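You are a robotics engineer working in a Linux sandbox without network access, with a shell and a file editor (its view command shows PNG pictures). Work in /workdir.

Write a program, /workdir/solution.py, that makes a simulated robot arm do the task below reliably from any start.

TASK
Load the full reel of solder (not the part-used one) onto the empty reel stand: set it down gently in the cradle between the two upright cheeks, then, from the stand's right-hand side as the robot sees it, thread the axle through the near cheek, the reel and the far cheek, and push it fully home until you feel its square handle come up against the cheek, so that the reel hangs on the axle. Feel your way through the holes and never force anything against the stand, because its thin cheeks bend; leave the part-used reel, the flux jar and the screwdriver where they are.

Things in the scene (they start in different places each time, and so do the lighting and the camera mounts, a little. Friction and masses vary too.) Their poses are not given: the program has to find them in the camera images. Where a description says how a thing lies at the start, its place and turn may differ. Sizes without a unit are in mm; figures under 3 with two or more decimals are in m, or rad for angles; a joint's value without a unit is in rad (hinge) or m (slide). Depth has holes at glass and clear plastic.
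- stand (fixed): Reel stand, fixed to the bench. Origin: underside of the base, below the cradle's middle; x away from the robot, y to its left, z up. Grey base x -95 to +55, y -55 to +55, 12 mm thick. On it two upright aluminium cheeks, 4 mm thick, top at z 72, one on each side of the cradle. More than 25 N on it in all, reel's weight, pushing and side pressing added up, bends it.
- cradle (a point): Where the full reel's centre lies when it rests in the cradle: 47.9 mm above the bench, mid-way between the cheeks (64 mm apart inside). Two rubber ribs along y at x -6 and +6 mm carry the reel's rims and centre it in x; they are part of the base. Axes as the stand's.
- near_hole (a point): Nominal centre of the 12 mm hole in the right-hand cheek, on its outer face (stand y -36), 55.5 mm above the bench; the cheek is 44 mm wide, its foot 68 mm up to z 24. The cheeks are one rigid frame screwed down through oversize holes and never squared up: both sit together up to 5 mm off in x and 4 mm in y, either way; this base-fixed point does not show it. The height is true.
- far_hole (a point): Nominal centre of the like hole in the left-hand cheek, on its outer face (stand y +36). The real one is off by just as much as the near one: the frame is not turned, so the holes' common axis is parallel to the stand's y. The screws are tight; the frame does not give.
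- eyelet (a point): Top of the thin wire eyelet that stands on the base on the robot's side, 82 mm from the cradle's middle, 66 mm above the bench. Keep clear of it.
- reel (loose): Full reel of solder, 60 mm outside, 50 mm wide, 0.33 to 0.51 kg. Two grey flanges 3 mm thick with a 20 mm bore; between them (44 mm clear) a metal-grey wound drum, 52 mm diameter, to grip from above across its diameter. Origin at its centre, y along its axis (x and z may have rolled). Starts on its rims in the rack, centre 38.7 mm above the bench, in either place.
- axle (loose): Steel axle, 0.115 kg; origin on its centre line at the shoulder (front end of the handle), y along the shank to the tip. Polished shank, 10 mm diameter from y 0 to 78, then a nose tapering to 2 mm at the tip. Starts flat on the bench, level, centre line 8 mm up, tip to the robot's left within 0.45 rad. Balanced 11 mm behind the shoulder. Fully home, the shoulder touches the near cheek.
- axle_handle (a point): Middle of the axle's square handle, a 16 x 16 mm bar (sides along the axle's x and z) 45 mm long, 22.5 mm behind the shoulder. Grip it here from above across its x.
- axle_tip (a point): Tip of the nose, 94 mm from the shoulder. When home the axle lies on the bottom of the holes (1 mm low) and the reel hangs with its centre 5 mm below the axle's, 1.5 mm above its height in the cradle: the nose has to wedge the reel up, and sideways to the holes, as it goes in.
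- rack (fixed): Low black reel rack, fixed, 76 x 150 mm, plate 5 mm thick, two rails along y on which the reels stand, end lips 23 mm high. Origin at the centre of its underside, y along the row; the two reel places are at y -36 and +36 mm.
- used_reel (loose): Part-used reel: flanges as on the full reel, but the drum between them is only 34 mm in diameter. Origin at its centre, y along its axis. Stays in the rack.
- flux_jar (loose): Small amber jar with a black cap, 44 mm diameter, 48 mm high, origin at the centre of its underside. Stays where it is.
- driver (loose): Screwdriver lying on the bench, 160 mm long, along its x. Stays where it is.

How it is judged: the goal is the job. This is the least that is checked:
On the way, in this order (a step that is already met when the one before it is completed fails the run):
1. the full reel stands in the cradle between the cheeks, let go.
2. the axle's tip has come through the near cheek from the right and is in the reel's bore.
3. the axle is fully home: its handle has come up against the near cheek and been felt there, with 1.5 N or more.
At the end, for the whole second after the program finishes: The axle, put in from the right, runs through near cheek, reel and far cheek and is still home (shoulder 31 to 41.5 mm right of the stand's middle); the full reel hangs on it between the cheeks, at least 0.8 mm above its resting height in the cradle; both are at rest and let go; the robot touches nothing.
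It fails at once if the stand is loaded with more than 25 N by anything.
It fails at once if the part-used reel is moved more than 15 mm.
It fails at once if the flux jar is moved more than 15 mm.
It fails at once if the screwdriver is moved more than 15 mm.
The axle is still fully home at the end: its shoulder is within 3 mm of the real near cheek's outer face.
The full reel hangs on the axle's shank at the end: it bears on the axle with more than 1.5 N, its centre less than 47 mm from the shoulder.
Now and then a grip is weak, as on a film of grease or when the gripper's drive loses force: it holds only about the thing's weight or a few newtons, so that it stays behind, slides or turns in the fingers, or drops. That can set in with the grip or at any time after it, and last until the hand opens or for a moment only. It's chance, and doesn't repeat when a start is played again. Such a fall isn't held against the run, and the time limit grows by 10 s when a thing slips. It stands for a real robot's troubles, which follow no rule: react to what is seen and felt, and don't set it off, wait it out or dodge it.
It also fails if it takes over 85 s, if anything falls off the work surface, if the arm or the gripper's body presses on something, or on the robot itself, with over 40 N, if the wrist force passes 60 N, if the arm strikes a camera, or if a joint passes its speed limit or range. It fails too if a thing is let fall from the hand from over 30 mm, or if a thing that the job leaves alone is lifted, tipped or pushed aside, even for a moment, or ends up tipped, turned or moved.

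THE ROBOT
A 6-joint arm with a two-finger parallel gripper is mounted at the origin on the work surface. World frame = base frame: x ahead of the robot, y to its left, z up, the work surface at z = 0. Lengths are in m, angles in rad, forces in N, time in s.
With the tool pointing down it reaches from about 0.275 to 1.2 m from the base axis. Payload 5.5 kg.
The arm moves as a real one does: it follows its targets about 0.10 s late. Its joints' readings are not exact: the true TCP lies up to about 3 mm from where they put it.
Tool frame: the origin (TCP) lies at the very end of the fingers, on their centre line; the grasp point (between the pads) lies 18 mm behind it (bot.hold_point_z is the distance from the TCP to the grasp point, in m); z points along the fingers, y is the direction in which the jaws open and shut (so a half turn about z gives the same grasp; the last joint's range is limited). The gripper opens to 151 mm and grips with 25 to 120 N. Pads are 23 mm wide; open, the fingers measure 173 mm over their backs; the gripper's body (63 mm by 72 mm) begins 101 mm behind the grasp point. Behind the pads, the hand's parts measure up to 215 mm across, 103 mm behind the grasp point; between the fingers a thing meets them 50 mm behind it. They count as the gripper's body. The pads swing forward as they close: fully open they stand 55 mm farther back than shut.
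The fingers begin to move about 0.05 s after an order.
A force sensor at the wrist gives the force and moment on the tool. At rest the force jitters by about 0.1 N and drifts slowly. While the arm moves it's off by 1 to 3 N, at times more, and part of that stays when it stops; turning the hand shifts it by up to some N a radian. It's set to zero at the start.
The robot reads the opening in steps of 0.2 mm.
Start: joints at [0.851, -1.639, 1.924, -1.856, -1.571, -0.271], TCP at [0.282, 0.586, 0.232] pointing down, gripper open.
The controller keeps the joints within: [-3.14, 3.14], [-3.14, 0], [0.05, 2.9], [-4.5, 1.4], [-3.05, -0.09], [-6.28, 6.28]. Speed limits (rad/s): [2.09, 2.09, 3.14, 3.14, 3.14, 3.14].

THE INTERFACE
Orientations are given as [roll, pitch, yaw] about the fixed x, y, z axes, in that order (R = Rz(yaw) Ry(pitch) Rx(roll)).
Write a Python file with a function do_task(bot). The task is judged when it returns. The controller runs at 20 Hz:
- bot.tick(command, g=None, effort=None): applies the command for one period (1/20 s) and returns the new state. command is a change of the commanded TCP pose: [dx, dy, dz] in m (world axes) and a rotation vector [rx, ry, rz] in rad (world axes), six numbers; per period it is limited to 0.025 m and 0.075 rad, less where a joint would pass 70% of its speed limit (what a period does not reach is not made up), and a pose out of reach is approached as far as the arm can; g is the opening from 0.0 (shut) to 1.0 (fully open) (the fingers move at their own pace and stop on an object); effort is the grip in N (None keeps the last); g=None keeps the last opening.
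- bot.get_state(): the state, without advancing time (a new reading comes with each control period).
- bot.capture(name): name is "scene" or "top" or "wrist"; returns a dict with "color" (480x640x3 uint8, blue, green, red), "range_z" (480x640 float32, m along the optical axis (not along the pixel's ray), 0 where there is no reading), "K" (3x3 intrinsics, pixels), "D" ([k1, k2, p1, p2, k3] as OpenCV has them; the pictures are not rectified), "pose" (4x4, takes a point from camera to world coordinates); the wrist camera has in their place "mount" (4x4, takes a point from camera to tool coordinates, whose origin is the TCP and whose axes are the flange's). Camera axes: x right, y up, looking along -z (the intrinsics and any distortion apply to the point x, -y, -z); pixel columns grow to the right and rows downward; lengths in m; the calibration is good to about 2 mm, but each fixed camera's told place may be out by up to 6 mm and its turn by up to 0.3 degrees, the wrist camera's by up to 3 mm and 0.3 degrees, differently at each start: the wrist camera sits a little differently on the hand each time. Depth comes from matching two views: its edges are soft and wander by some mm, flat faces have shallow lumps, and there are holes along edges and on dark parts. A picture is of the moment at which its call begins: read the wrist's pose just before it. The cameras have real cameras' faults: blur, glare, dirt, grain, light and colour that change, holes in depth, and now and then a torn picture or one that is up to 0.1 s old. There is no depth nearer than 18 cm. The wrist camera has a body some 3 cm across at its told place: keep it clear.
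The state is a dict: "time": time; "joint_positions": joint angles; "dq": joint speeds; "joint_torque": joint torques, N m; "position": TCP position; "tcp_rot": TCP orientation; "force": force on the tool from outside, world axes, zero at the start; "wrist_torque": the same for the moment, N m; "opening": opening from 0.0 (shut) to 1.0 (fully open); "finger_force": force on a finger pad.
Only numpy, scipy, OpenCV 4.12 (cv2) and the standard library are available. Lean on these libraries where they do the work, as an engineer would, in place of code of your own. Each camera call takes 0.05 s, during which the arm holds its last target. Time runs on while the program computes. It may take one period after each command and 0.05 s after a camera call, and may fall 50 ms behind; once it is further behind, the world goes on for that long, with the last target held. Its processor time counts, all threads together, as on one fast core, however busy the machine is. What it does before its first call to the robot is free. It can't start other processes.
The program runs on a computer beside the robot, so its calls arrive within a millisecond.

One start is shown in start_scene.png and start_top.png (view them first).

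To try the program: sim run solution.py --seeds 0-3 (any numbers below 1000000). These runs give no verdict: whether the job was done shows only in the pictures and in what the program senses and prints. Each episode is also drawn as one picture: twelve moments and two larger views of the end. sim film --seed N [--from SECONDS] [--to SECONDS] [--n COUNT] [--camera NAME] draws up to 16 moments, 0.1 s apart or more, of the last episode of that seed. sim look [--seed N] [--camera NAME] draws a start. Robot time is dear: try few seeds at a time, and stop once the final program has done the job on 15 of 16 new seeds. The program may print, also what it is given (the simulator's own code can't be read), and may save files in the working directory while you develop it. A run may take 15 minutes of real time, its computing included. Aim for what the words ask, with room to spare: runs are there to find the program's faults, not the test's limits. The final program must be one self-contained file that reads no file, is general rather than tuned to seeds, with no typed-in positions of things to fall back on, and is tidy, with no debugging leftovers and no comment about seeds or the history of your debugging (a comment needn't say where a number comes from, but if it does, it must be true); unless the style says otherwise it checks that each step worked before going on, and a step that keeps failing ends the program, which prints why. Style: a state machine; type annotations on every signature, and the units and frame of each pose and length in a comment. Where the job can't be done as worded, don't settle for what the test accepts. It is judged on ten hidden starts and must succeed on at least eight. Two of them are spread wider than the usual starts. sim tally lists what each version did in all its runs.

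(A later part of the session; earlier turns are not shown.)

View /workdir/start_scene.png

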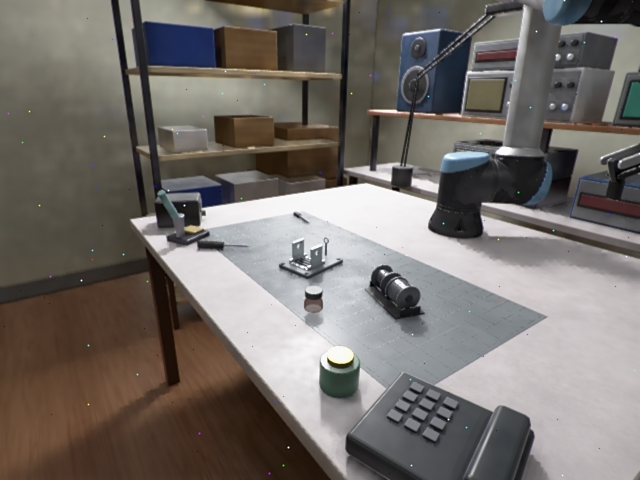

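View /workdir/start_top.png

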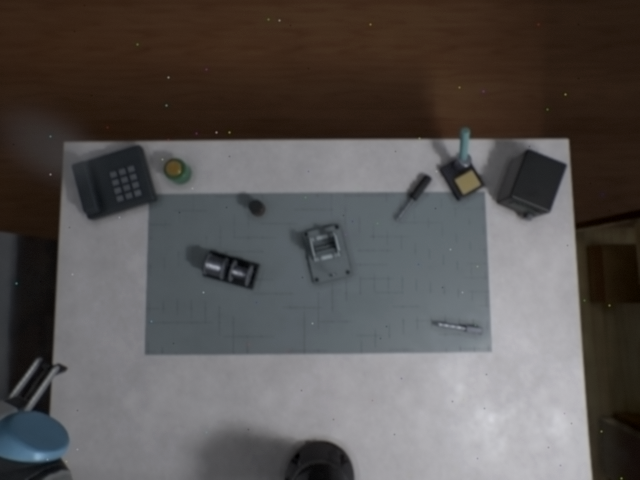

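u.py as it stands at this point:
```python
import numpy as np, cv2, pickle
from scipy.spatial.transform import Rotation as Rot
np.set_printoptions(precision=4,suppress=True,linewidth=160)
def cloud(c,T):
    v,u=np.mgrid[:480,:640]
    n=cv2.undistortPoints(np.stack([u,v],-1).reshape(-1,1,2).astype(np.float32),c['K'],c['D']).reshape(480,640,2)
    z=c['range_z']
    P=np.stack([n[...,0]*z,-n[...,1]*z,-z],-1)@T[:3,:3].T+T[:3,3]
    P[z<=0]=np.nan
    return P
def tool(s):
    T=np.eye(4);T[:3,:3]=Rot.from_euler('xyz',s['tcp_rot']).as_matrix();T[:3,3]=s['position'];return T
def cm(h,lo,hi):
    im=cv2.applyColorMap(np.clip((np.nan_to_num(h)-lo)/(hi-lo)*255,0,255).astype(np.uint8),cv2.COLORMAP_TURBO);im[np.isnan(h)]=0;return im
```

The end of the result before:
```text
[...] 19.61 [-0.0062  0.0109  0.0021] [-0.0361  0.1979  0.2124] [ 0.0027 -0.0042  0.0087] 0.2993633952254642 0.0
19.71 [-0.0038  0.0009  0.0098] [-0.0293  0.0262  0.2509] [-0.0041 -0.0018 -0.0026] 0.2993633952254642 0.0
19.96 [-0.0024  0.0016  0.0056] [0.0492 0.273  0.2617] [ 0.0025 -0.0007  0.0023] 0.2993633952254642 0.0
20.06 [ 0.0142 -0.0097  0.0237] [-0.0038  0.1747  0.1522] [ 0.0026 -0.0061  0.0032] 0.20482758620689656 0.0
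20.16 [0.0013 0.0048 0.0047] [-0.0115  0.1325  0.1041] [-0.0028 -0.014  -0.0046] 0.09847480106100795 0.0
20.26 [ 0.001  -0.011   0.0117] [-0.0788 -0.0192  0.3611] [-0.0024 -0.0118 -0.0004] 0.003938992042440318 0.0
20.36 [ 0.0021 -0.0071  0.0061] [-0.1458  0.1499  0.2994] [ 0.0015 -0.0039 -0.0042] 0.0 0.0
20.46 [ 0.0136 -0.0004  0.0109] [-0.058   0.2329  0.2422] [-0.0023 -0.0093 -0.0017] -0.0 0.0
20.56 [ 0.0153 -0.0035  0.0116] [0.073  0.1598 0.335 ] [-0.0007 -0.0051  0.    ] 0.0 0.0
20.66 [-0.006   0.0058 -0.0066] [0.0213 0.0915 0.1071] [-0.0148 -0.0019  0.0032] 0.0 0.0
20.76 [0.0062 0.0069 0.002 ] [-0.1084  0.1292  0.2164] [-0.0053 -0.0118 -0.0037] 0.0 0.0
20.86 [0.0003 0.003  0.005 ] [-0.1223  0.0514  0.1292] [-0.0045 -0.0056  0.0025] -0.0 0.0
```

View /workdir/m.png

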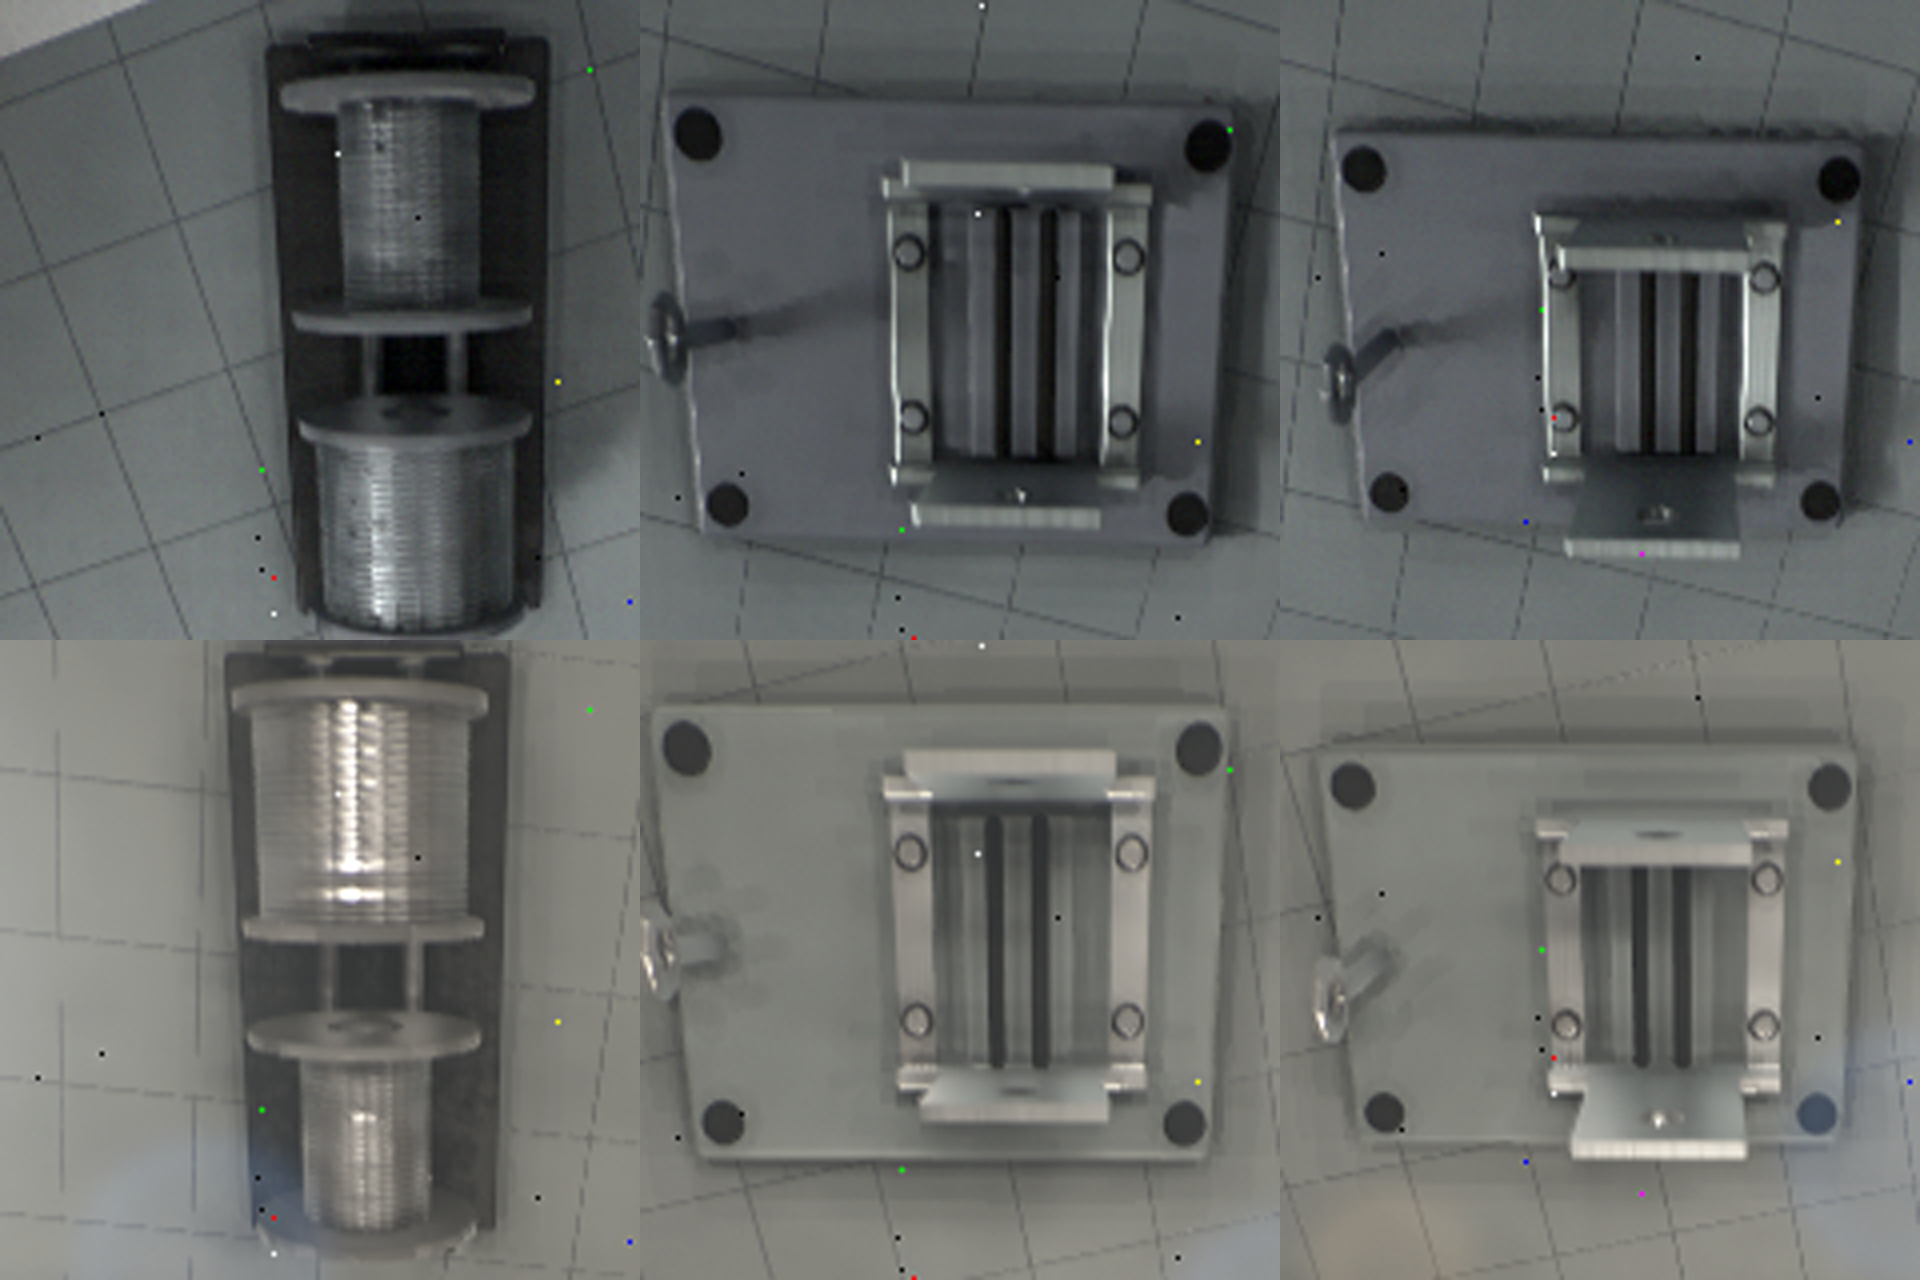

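```bash
cd /workdir; cat > a1.py <<'E'
from u import *
import warnings;warnings.simplefilter('ignore')
R=[]
for f in ['29088','40518']:
  o=pickle.load(open(f'data/p1_{f}.pkl','rb'));S=o['S']
  for n,s,cs in o['views']:
    if not n.startswith('stand'):continue
    c=dict(cs[0]);T=tool(s)@c['mount']
    z=np.array([k['range_z'] for k in cs]);z[z==0]=np.nan;c['range_z']=np.nan_to_num(np.nanmedian(z,0))
    P=cloud(c,T);Q=P[:230,120:520].reshape(-1,3);Q=Q[abs(Q[:,2]-.0005)<.004]
    w=np.linalg.lstsq(np.c_[Q[:,:2]-T[:2,3],np.ones(len(Q))],Q[:,2],rcond=None)[0]
    T[:3,:3]=Rot.from_rotvec([-w[1],w[0],0]).as_matrix()@T[:3,:3];T[2,3]-=w[2]
    P=cloud(c,T)
    g=np.median([k['color'] for k in cs],0).mean(-1).astype(np.float32)
    a=S[3];Rz=np.array([[np.cos(a),-np.sin(a)],[np.sin(a),np.cos(a)]])
    x,y=np.meshgrid(np.arange(-.105,.065,.00025),np.arange(.065,-.065,-.00025))
    def ortho(im,z):
      W=np.dstack([np.dstack([x,y])@Rz.T+S[1:3],x*0+z]);C=(W-T[:3,3])@T[:3,:3];K=c['K']
      return cv2.remap(im,(K[0,2]-K[0,0]*C[...,0]/C[...,2]).astype('f'),(K[1,2]+K[1,1]*C[...,1]/C[...,2]).astype('f'),cv2.INTER_LINEAR)
    O=ortho(g,.013);pts=[]
    for cx,cy in[(-.085,-.045),(-.085,.045),(.045,-.045),(.045,.045)]:
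      m=(np.hypot(x-cx,y-cy)<.014);t=(np.percentile(O[m],3)+np.percentile(O[m],60))/2
      b=cv2.morphologyEx(((O<t)&m).astype('u1'),cv2.MORPH_OPEN,cv2.getStructuringElement(2,(25,25)))>0
      pts.append([x[b].mean(),y[b].mean(),np.sqrt(b.sum()/np.pi)*.00025])
    pts=np.array(pts);print(n,(pts*1e3).round(1).tolist(),pts.mean(0)*1e3+[20,0,0])
    Hh=P[...,2].astype('f');H=ortho(Hh,.012);b=(H>.006)|np.isnan(H);b=cv2.morphologyEx(b.astype('u1'),cv2.MORPH_OPEN,np.ones((161,161)))>0
    print('  base depth',x[b].mean()*1e3+20,y[b].mean()*1e3)
    H=ortho(Hh,.072);O2=ortho(g,.072)
    for sg in(-1,1):
      b=(H>.06)&(abs(x)<.04)&(y*sg>0);print('  cheek depth',x[b].mean()*1e3,y[b].mean()*1e3,np.percentile(x[b],[1,99])*1e3,np.percentile(H[b],[50,90])*1e3)
    if n=='stand':
      O3=cv2.cvtColor(O2.astype('u1'),8);cv2.drawContours(O3,cv2.findContours((H>.06).astype('u1'),0,1)[0],-1,(0,0,255))
      R.append(np.hstack([cv2.cvtColor(O.astype('u1'),8),O3,cm(H,0,.08)]))
cv2.imwrite('m.png',np.vstack(R))
E
python3 a1.py
```

View /workdir/m.png

```text
stand [[-87.1, -55.1, 4.5], [-85.9, 34.8, 4.8], [nan, nan, 0.0], [nan, nan, 0.0]] [   nan    nan 2.3143]
  base depth -1.931848921552124 -11.898563865016541
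  cheek depth -3.515507246376717 -46.77565217391314 [-24.8775  17.    ] [70.4946 71.7685]
  cheek depth -2.506650430872891 19.489228175346533 [-24.25  17.75] [71.3667 72.0586]
stand2 [[-86.8, -55.1, 4.5], [-85.5, 34.7, 4.7], [nan, nan, 0.0], [nan, nan, 0.0]] [   nan    nan 2.3093]
  base depth -1.6512804638480958 -11.454874215708514
  cheek depth -4.199812104430286 -45.53184335443047 [-24.   16.5] [69.1224 71.6613]
  cheek depth -3.4017480409884535 20.82768233875825 [-23.75  18.75] [70.9376 71.969 ]
standR [[-81.8, -52.6, 6.0], [-80.2, 37.8, 5.8], [49.5, -53.8, 4.9], [50.9, 36.4, 4.6]] [ 4.6152 -8.039   5.325 ]
  base depth 4.1109480283589015 -8.937476807093674
  cheek depth 1.3051216581557008 -43.002928807449784 [-19.25  22.25] [70.9348 71.8753]
  cheek depth 2.944052611513634 23.39630194433851 [-18.25  23.25] [71.1201 72.04  ]
standR2 [[-82.2, -52.6, 5.9], [-80.6, 37.8, 5.9], [49.3, -54.0, 4.9], [51.0, 36.9, 4.6]] [ 4.3479 -7.9689  5.3494]
  base depth 4.6367325500107395 -7.241807262246176
  cheek depth 0.9745159453303942 -45.35400056947618 [-19.25  21.  ] [70.586  71.8123]
  cheek depth 2.7369238005645395 21.40206961429912 [-18.75  23.  ] [69.4392 71.7974]
stand [[-90.1, -51.7, 6.0], [-90.1, 38.4, 6.0], [42.1, -52.2, 6.0], [42.3, 38.2, 5.8]] [-3.946  -6.8573  5.9565]
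  base depth -4.4951344979725505 -6.534827517904644
  cheek depth -4.623653431825084 -37.899661434287566 [-24.75  16.75] [70.6894 71.8945]
  cheek depth -4.096499266862077 28.44968841642226 [-25.1825  17.    ] [71.3437 72.1367]
stand2 [[-90.0, -51.8, 6.0], [-89.9, 38.3, 5.9], [42.3, -52.2, 6.1], [42.5, 38.1, 5.7]] [-3.7668 -6.9075  5.9389]
  base depth -4.059740145896303 -7.049223829741885
  cheek depth -3.5738234069136916 -36.39832361516044 [-24.25  17.5 ] [68.7686 71.6185]
  cheek depth -2.9057206775326634 29.86888782358578 [-24.    17.75] [71.1423 72.1673]
standR [[-88.5, -44.9, 6.0], [-88.4, 45.4, 6.0], [43.8, -45.2, 6.1], [44.0, 45.2, 5.8]] [-2.26    0.1258  6.002 ]
  base depth -3.333923233312653 -0.270621231734536
  cheek depth -2.5977068793618194 -31.79685942173488 [-23.25  18.5 ] [71.2903 71.9624]
  cheek depth -2.6705899880809545 34.960294994040495 [-23.5   18.75] [70.884  72.1468]
standR2 [[-88.8, -44.8, 6.0], [-88.7, 45.7, 6.2], [43.6, -44.8, 6.0], [43.7, 45.5, 6.0]] [-2.5412  0.3952  6.0197]
  base depth -2.7124757764527807 1.9825451244774237
  cheek depth -1.725064860190161 -33.770899394638306 [-22.5  18.5] [70.0396 71.8938]
  cheek depth -2.4496915260387366 33.1202594810379 [-22.75  18.5 ] [68.775  71.9949]
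```

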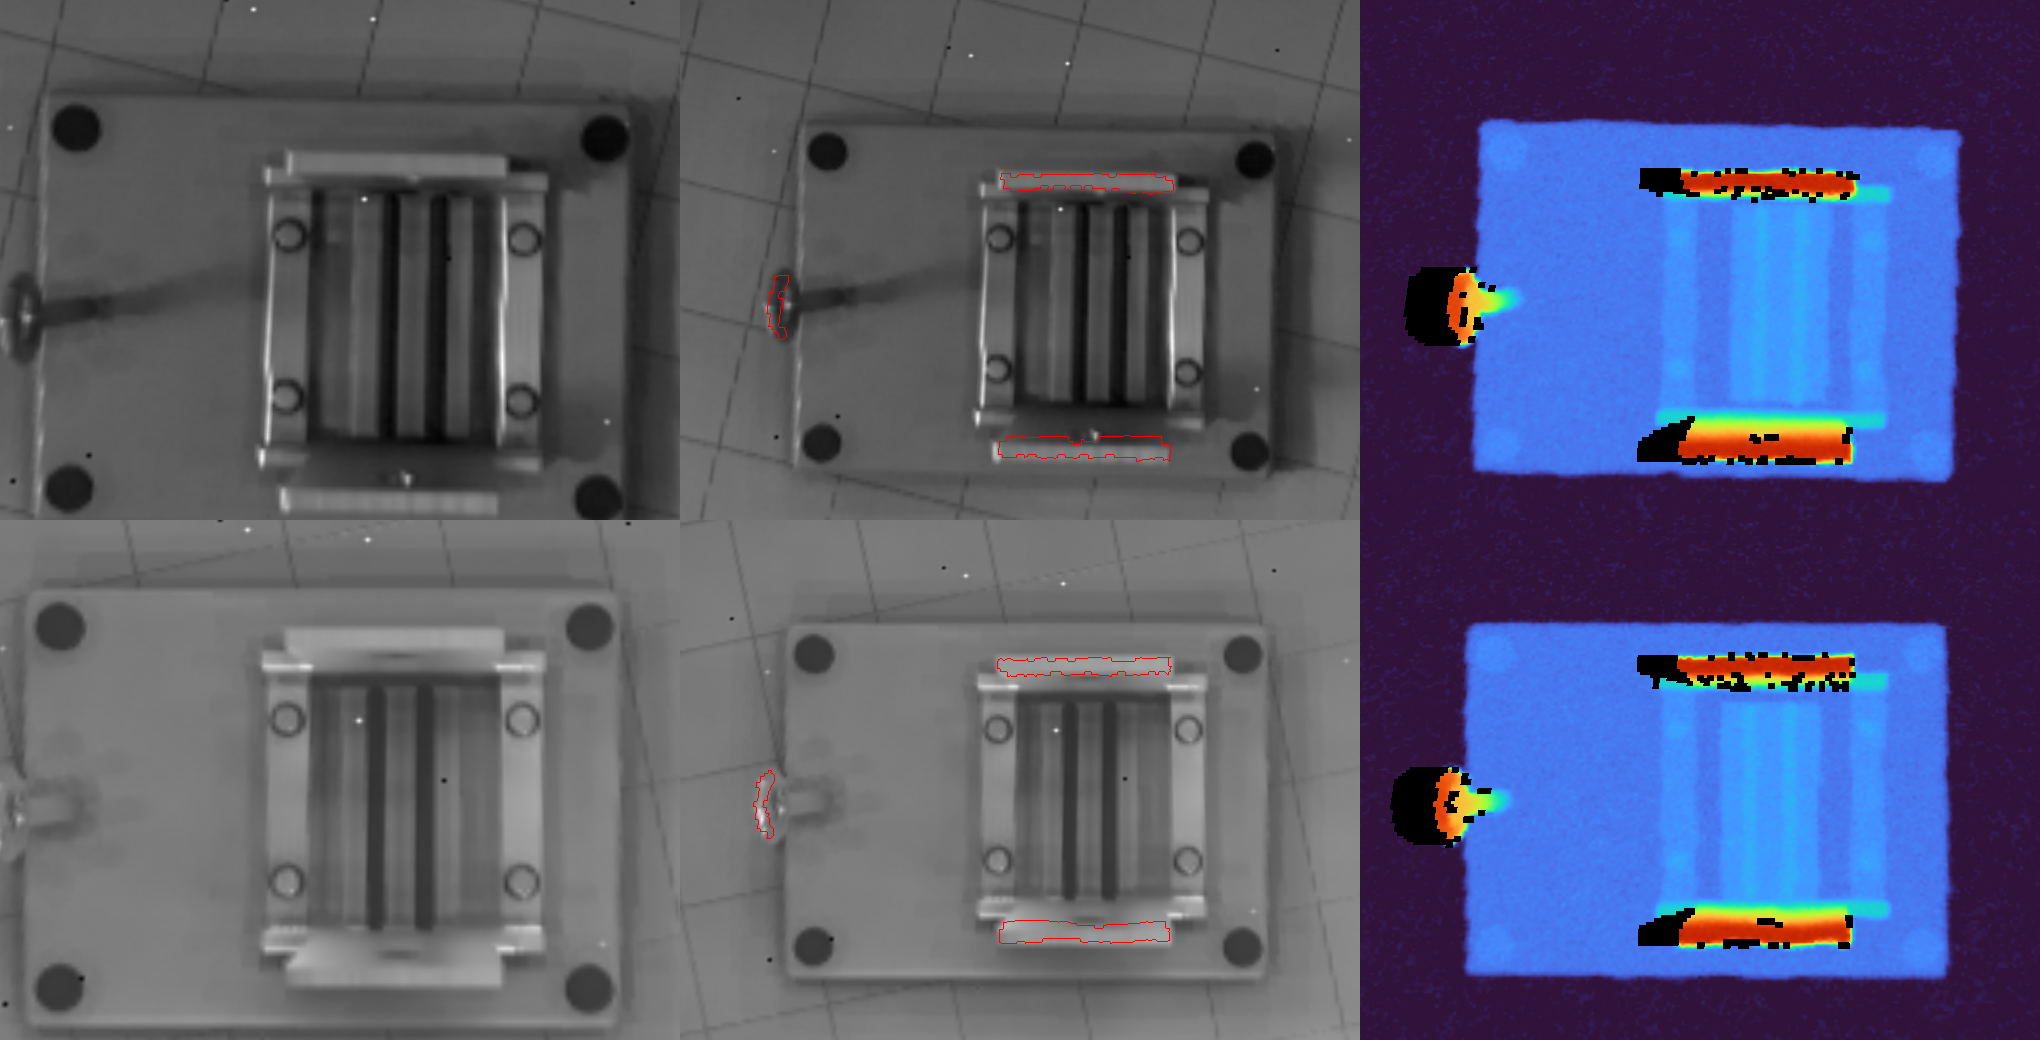

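```bash
cd /workdir; cat > p_vision.py <<'E'
"""Load the full solder reel onto the reel stand and thread the axle through it.

Units: m, rad, N and s throughout.
Frames:
  world  the robot's base frame, as the joint readings give it.
  bench  the world frame, shifted in z so that the bench seen in a picture lies at z = 0.
  tool   origin at the TCP, z along the fingers, y across the jaws, x towards the camera.
  stand, reel, axle  the things' own frames; y is the axis of the holes, the bore, the shank.
  cheeks the stand's frame, moved in x and y to the middle of the real cheeks.
"""
from __future__ import annotations

from collections import Counter
from enum import Enum, auto
from typing import Any, Callable, NamedTuple, Sequence

import cv2
import numpy as np
from scipy import ndimage, optimize
from scipy.spatial.transform import Rotation

Array = np.ndarray
Shape = Callable[[Array, Array], Array]  # (x, y in a thing's frame) -> height over the bench, m

# Sizes of the things, m; heights are above the bench.
CHEEK_TOP = 0.072
CHEEK_FACE = 0.036  # cheeks frame, |y| of the outer faces
HOLE_HEIGHT = 0.0555
CRADLE_HEIGHT = 0.0479  # reel's centre in the cradle
RACK_HEIGHT = 0.0387  # reel's centre in the rack
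RACK_PLACE = 0.036  # rack frame, |y| of the two places
FLANGE_RADIUS = 0.030
DRUM_RADIUS = 0.026
USED_DRUM_RADIUS = 0.017
SHANK_RADIUS = 0.005
SHANK_LENGTH = 0.078
TIP = 0.094  # axle frame, y of the tip
HANDLE_LENGTH = 0.045
HANDLE_HALF = 0.008


class Pose(NamedTuple):
    """A level frame: origin (m) and turn about z (rad) in the bench frame."""
    x: float
    y: float
    z: float
    yaw: float

    def at(self, points: Sequence[float] | Array) -> Array:
        """Points in this frame (m) -> bench frame (m)."""
        return np.asarray(points) @ turn_z(self.yaw).T + self[:3]

    def local(self, points: Sequence[float] | Array) -> Array:
        """Points in the bench frame (m) -> this frame (m)."""
        return (np.asarray(points) - self[:3]) @ turn_z(self.yaw)

    def moved(self, x: float, y: float, z: float = 0.0, yaw: float = 0.0) -> Pose:
        """This frame shifted along its own axes (m) and turned (rad)."""
        return Pose(*self.at([x, y, z]), self.yaw + yaw)


def turn_z(angle: float) -> Array:
    """Rotation matrix about z (rad)."""
    c, s = np.cos(angle), np.sin(angle)
    return np.array([[c, -s, 0.0], [s, c, 0.0], [0.0, 0.0, 1.0]])


def span(half: float, step: float) -> Array:
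    """Evenly spaced values from -half to +half."""
    count = round(half / step)
    return np.arange(-count, count + 1) * step


# ---------------------------------------------------------------- seeing

class View:
    """The median of a few pictures from one place, levelled on the bench that they show."""

    def __init__(self, shots: list[dict[str, Array]], camera: Array) -> None:
        """camera: 4x4, camera -> world, m."""
        self.K = shots[0]["K"]
        grey = np.median([cv2.cvtColor(s["color"], cv2.COLOR_BGR2GRAY) for s in shots], axis=0)
        self.log_grey = np.log(grey + 10.0)
        ranges = np.sort([s["range_z"] for s in shots], axis=0)
        readings = np.count_nonzero(ranges, axis=0)
        rows, cols = np.nonzero(readings)
        depth = ranges[len(shots) - 1 - readings[rows, cols] // 2, rows, cols]
        pixels = np.c_[cols, rows].astype(np.float32)[:, None]
        rays = cv2.undistortPoints(pixels, self.K, shots[0]["D"])[:, 0]
        seen = np.c_[rays[:, 0], -rays[:, 1], -np.ones(len(rays))] * depth[:, None]

        sample = seen[::23] @ camera[:3, :3].T + [0.0, 0.0, camera[2, 3]]
        basis = np.c_[sample[:, :2], np.ones(len(sample))]
        plane = np.zeros(3)
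        for tolerance in (0.015, 0.006, 0.003, 0.002):
            flat = np.abs(sample[:, 2] - basis @ plane) < tolerance
            plane = np.linalg.lstsq(basis[flat], sample[flat, 2], rcond=None)[0]
        self.bench_z = float(plane[2])  # m, world
        self.axes = Rotation.from_rotvec([-plane[1], plane[0], 0.0]).as_matrix() @ camera[:3, :3]
        self.eye = camera[:3, 3] - [0.0, 0.0, self.bench_z]  # m, bench
        self.points = seen @ self.axes.T + self.eye  # m, bench

    def brightness(self, points: Array) -> Array:
        """Log brightness where points (m, bench) appear in an undistorted picture."""
        p = (points - self.eye) @ self.axes
        cols = self.K[0, 2] - self.K[0, 0] * p[..., 0] / p[..., 2]
        rows = self.K[1, 2] + self.K[1, 1] * p[..., 1] / p[..., 2]
        return ndimage.map_coordinates(self.log_grey, [rows, cols], order=1, mode="nearest")


class HeightMap:
    """Heights over a rectangle of the bench, in which known shapes are looked for."""

    def __init__(self, points: Array, low: Array, high: Array, cell: float) -> None:
        """points and the rectangle's corners (x, y): m, bench; cell: m."""
        self.low, self.cell = low, cell
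        bins = [np.arange(a, b, cell) for a, b in zip(low, high)]
        points = points[np.all((points[:, :2] > low) & (points[:, :2] < high), axis=1)]
        count = np.histogram2d(points[:, 0], points[:, 1], bins)[0]
        total = np.histogram2d(points[:, 0], points[:, 1], bins, weights=points[:, 2])[0]
        self.known = (count > 0).astype(np.float32)
        self.height = (total / np.maximum(count, 1)).astype(np.float32)

    @classmethod
    def around(cls, view: View, place: Pose, half: float) -> HeightMap:
        """A fine map that reaches half (m) to each side of place."""
        centre = np.array(place[:2])
        return cls(view.points[view.points[:, 2] < 0.095], centre - half, centre + half, 0.0015)

    def find(self, shape: Shape, reach: float, yaws: Array, cap: float = 0.1) -> tuple[Pose, float]:
        """Best pose of shape, and its misfit: 0 is perfect, bare bench gives 1.

        reach: the shape's largest x or y when turned, m; cap: heights are cut off there, m.
        """
        grid = span(reach, self.cell)
        x, y = np.meshgrid(grid, grid, indexing="ij")
        corners = [(a * self.cell / 4, b * self.cell / 4) for a in (-1, 1) for b in (-1, 1)]
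        height = np.clip(self.height, -0.01, cap)
        surround = np.ones((2 * round(0.009 / self.cell) + 1,) * 2)
        best, least = Pose(0.0, 0.0, 0.0, 0.0), np.inf
        for yaw in yaws:
            c, s = np.cos(yaw), np.sin(yaw)
            model = np.mean([shape((x + a) * c + (y + b) * s, (y + b) * c - (x + a) * s)
                             for a, b in corners], axis=0)
            model = np.minimum(cv2.GaussianBlur(model, (0, 0), 0.6), cap).astype(np.float32)
            mask = cv2.dilate((model > 0.002).astype(np.float32), surround)
            hh, hm, mm = (cv2.matchTemplate(self.known * height ** (2 - n), mask * model ** n,
                                            cv2.TM_CCORR) for n in range(3))
            whole = float(np.sum(model ** 2))
            misfit = np.where(mm > 0.4 * whole, (hh - 2 * hm + mm) / np.maximum(mm, 1e-9), 9.0)
            i, j = np.unravel_index(np.argmin(misfit), misfit.shape)
            if misfit[i, j] < least:
                origin = self.low + (np.array([i, j]) + len(grid) / 2) * self.cell
                best, least = Pose(*origin, 0.0, yaw), float(misfit[i, j])
        return best, least


def stand_shape(x: Array, y: Array) -> Array:
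    """Base and cheeks; m, stand frame."""
    base = 0.012 * ((x > -0.095) & (x < 0.055) & (np.abs(y) < 0.055))
    return np.maximum(base, CHEEK_TOP * ((np.abs(x) < 0.022) & (np.abs(np.abs(y) - 0.034) < 0.002)))


def reel_shape(centre_height: float, drum_radius: float = DRUM_RADIUS) -> Shape:
    """A reel on its rims; m, reel frame."""
    def shape(x: Array, y: Array) -> Array:
        radius = np.select([np.abs(y) < 0.022, np.abs(y) < 0.025], [drum_radius, FLANGE_RADIUS])
        return (np.abs(x) < radius) * (centre_height + np.sqrt(np.maximum(radius ** 2 - x ** 2, 0)))
    return shape


def rack_shape(x: Array, y: Array) -> Array:
    """The rack with the full reel at +y and the part-used one at -y; m, rack frame."""
    plate = 0.005 * ((np.abs(x) < 0.038) & (np.abs(y) < 0.075))
    full = reel_shape(RACK_HEIGHT)(x, y - RACK_PLACE)
    used = reel_shape(RACK_HEIGHT, USED_DRUM_RADIUS)(x, y + RACK_PLACE)
    return np.maximum(plate, full + used)


def axle_shape(x: Array, y: Array) -> Array:
    """The axle lying on the bench; m, axle frame."""
    radius = np.interp(y, [0.0, SHANK_LENGTH, TIP], [SHANK_RADIUS, SHANK_RADIUS, 0.001], 0.0, 0.0)
    shank = (np.abs(x) < radius) * (HANDLE_HALF + np.sqrt(np.maximum(radius ** 2 - x ** 2, 0)))
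    return shank + 2 * HANDLE_HALF * ((np.abs(x) < HANDLE_HALF) & (y > -HANDLE_LENGTH) & (y < 0))


EDGE_SAMPLES = 12


def rectangle(x: tuple[float, float], y: tuple[float, float], z: float) -> Array:
    """The four edges of a level rectangle (m), as [edge, inside / outside, sample, xyz]."""
    along = np.linspace(0.1, 0.9, EDGE_SAMPLES)[:, None]
    corners = np.array([[x[0], y[0], z], [x[1], y[0], z], [x[1], y[1], z], [x[0], y[1], z]])
    edges = []
    for a, b in zip(corners, np.roll(corners, -1, axis=0)):
        outwards = 0.0006 * np.cross(b - a, [0, 0, 1]) / np.linalg.norm(b - a)
        edges.append([a + along * (b - a) - outwards, a + along * (b - a) + outwards])
    return np.array(edges)


def circle(x: float, y: float, z: float, radius: float) -> Array:
    """The rim of a level disc (m) as one edge, laid out as in rectangle()."""
    angle = np.linspace(0, 2 * np.pi, EDGE_SAMPLES, endpoint=False)
    rim = np.c_[np.cos(angle), np.sin(angle), np.zeros(EDGE_SAMPLES)]
    return np.array([[(radius - 0.001) * rim, (radius + 0.001) * rim]]) + [x, y, z]


# The base's four black screw heads; m, stand frame.
BASE_EDGES = np.vstack([circle(x, y, 0.014, 0.006) for x in (-0.086, 0.046) for y in (-0.045, 0.045)])
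# The tops of the cheeks and of the two bars that join them; m, cheeks frame.
CHEEK_EDGES = np.vstack(
    [rectangle((-0.022, 0.022), y, CHEEK_TOP) for y in ((-0.036, -0.032), (0.032, 0.036))]
    + [rectangle(x, (-0.016, 0.016), 0.014)[1::2] for x in ((-0.034, -0.024), (0.024, 0.034))])
# The top of the handle; m, axle frame.
HANDLE_EDGES = rectangle((-HANDLE_HALF, HANDLE_HALF), (-HANDLE_LENGTH, 0.0), HANDLE_HALF)


def fit_edges(view: View, edges: Array, guess: Pose, shift: float, turn: float = 0.0) -> tuple[Pose, float]:
    """The pose within shift (m) and turn (rad) of guess whose edges show best, and their contrast."""
    best, most = guess, -1.0
    for shifts, turns in ((span(shift, 0.0005), span(turn, 0.008)),
                          (span(0.0005, 0.0001), span(min(turn, 0.006), 0.001))):
        offsets = np.array([[x, y, 0.0] for x in shifts for y in shifts])
        for turned in [best.moved(0.0, 0.0, yaw=angle) for angle in turns]:
            sides = view.brightness(turned.at(edges + offsets[:, None, None, None])).mean(axis=-1)
            score = np.sqrt(np.abs(sides[..., 0] - sides[..., 1])).mean(axis=-1) ** 2
            if score.max() > most:
                best, most = turned.moved(*offsets[score.argmax()]), float(score.max())
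    return best, most


def see_stand(view: View, guess: Pose) -> tuple[Pose, Array] | None:
    """The stand's pose and the cheeks' offset on it (m, stand frame)."""
    rough, misfit = HeightMap.around(view, guess, 0.145).find(
        stand_shape, 0.12, guess.yaw + span(0.06, 0.03), cap=0.014)
    stand, contrast = fit_edges(view, BASE_EDGES, rough, 0.004, 0.032)
    p = stand.local(view.points[np.abs(view.points[:, 2] - CHEEK_TOP) < 0.003])
    tops = [p[(np.abs(p[:, 0]) < 0.035) & (np.abs(p[:, 1] - y) < 0.012)] for y in (-0.034, 0.034)]
    if misfit > 0.3 or contrast < 0.08 or min(map(len, tops)) < 30:
        return None
    middle = np.mean([np.percentile(top[:, :2], [3, 97], axis=0) for top in tops], axis=(0, 1))
    cheeks, c2 = fit_edges(view, CHEEK_EDGES, stand.moved(*middle), 0.0025)
    print('  stand', np.array(stand), 'misfit %.2f con %.2f %.2f' % (misfit, contrast, c2), 'rough', stand.local(rough[:3])[:2]*1e3, 'depth', middle*1e3, 'col', stand.local(cheeks[:3])[:2]*1e3)  #DBG
    return stand, stand.local(cheeks[:3])


def see_reel(view: View, guess: Pose, turn: float) -> Pose | None:
    """Centre and axis of the full reel, on its rims near guess and within turn (rad) of it."""
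    rough, misfit = HeightMap.around(view, guess, 0.075).find(
        reel_shape(guess.z), 0.048, guess.yaw + span(turn, 0.05))
    p = rough.local(view.points[view.points[:, 2] > guess.z + 0.008])
    drum = p[(np.abs(p[:, 0]) < 0.019) & (np.abs(p[:, 1]) < 0.017)]
    if misfit > 0.15 or len(drum) < 200:
        print('  no reel', misfit, len(drum))  #DBG
        return None

    def off_drum(q: Array) -> Array:
        """Distances (m) from a drum with centre x, z (m, rough's frame) and a small turn (rad)."""
        return np.hypot(drum[:, 0] - q[0] + q[2] * drum[:, 1], drum[:, 2] - q[1]) - DRUM_RADIUS

    fit = optimize.least_squares(off_drum, [0.0, guess.z, 0.0], loss="soft_l1", f_scale=0.001)
    print('  reel', np.array(rough), 'misfit %.3f' % misfit, fit.x*1e3, np.median(np.abs(fit.fun))*1e3)  #DBG
    if np.median(np.abs(fit.fun)) > 0.001:
        return None
    return rough.moved(fit.x[0], 0.0, fit.x[1], fit.x[2])


def see_lying_axle(view: View, guess: Pose) -> Pose | None:
    """The pose of the axle where it lies on the bench near guess."""
    rough, misfit = HeightMap.around(view, guess, 0.13).find(
        axle_shape, 0.105, guess.yaw + span(0.12, 0.015))
    if misfit > 0.35:
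        return None
    axle, c = fit_edges(view, HANDLE_EDGES, rough.moved(0.0, 0.0, HANDLE_HALF), 0.002)
    print('  axle', np.array(axle), 'misfit %.3f con %.2f' % (misfit, c), rough.local(axle[:3])*1e3)  #DBG
    return axle
E
cat > a2.py <<'E'
from u import *
from p_vision import *
import time
for f in ['29088','40518']:
  o=pickle.load(open(f'data/p1_{f}.pkl','rb'))
  t=time.process_time()
  v=View(o['tops'],o['tops'][0]['pose']);H=HeightMap(v.points,np.array([.15,-.75]),np.array([1.0,.75]),.004)
  print(time.process_time()-t)
  S,m=H.find(stand_shape,.12,span(.8,.05),.025);print(np.array(S),m)
  K,m=H.find(rack_shape,.09,span(np.pi,.07));print(np.array(K),m)
  A,m=H.find(axle_shape,.105,span(np.pi,.07));print(np.array(A),m)
  print(time.process_time()-t)
  for n,s,cs in o['views']:
    t=time.process_time()
    v=View(cs,tool(s)@cs[0]['mount']);t1=time.process_time()
    if n.startswith('stand'):see_stand(v,S)
    if n=='rack':see_reel(v,K.moved(0,.036,RACK_HEIGHT),.1);print(see_reel(v,K.moved(0,-.036,RACK_HEIGHT),.1))
    if n.startswith('axle'):see_lying_axle(v,A)
    print(n,'%.2f %.2f'%(t1-t,time.process_time()-t1))
E
python3 a2.py
```

```text
0.35039103500000013
[0.564 0.16  0.    0.25 ] 0.10165929794311523
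[0.552 0.396 0.    2.87 ] 0.11460651457309723
[ 0.452 -0.308  0.    -0.35 ] 0.13534939289093018
1.439444365
  reel [0.5401 0.3516 0.     2.87  ] misfit 0.037 [ 0.403  38.0749  4.4491] 0.29268801345409995
  no reel 0.15867871046066284 1255
None
rack 0.13 0.33
  stand [0.5665 0.1524 0.     0.23  ] misfit 0.01 con 0.95 0.44 rough [-1.3    0.103] depth [-3.1947 -0.4394] col [-3.3947 -0.5394]
stand 0.11 0.42
  stand [0.5669 0.1526 0.     0.23  ] misfit 0.02 con 0.91 0.40 rough [-1.7    0.003] depth [-3.3046 -0.6022] col [-3.3046 -0.8022]
stand2 0.09 0.43
  stand [0.5712 0.1584 0.     0.229 ] misfit 0.02 con 0.94 0.49 rough [-1.4     0.2015] depth [-2.7059 -0.9303] col [-3.2059 -0.7303]
standR 0.09 0.42
  stand [0.5707 0.1582 0.     0.232 ] misfit 0.02 con 0.88 0.26 rough [-0.898  0.304] depth [-2.4535 -0.5104] col [-3.1535 -0.4104]
standR2 0.09 0.42
  axle [ 0.452  -0.3094  0.008  -0.365 ] misfit 0.026 con 0.23 [1.5 1.  8. ]
axle 0.08 0.44
axle.3 0.10 0.44
axle0 0.09 0.47
0.30329180500000064
[ 0.56  -0.032  0.    -0.2  ] 0.08730391412973404
[0.512 0.244 0.    0.07 ] 0.05609261617064476
[ 0.476 -0.244  0.     0.42 ] 0.1432081013917923
1.4306887700000006
  reel [0.5057 0.2732 0.     0.12  ] misfit 0.048 [ -0.0286  38.2151 -29.1613] 0.3252892825748449
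  reel [0.5093 0.2013 0.     0.07  ] misfit 0.135 [ 3.1801 28.7559  2.8366] 0.6757167229254364
Pose(x=np.float64(0.5124402922883311), y=np.float64(0.20156059189341505), z=np.float64(0.028755923111723595), yaw=np.float64(0.07283658931075118))
rack 0.10 0.34
  stand [ 0.555  -0.0361  0.     -0.2   ] misfit 0.02 con 0.57 0.21 rough [-1.4  0.6] depth [-0.7502  1.9549] col [-0.1502  1.9549]
stand 0.11 0.43
  stand [ 0.5549 -0.0361  0.     -0.201 ] misfit 0.02 con 0.52 0.25 rough [-1.3005  0.5985] depth [-0.1143  2.1186] col [0.1857 1.5186]
stand2 0.09 0.44
  stand [ 0.5578 -0.0294  0.     -0.201 ] misfit 0.02 con 0.51 0.23 rough [-1.1   -0.101] depth [0.3466 1.4926] col [0.0466 1.6926]
standR 0.09 0.43
  stand [ 0.5576 -0.0294  0.     -0.202 ] misfit 0.02 con 0.57 0.16 rough [-0.9   -0.002] depth [0.6959 1.9229] col [-0.1041  2.2229]
standR2 0.09 0.43
  axle [ 0.4746 -0.248   0.008   0.465 ] misfit 0.028 con 0.11 [0.6 0.5 8. ]
axle 0.09 0.45
  axle [ 0.4738 -0.2485  0.008   0.495 ] misfit 0.177 con 0.10 [-1.7 -2.2  8. ]
axle.3 0.12 0.48
  axle [ 0.4664 -0.2326  0.008   0.48  ] misfit 0.324 con 0.03 [-0.5 -0.1  8. ]
axle0 0.09 0.39
```

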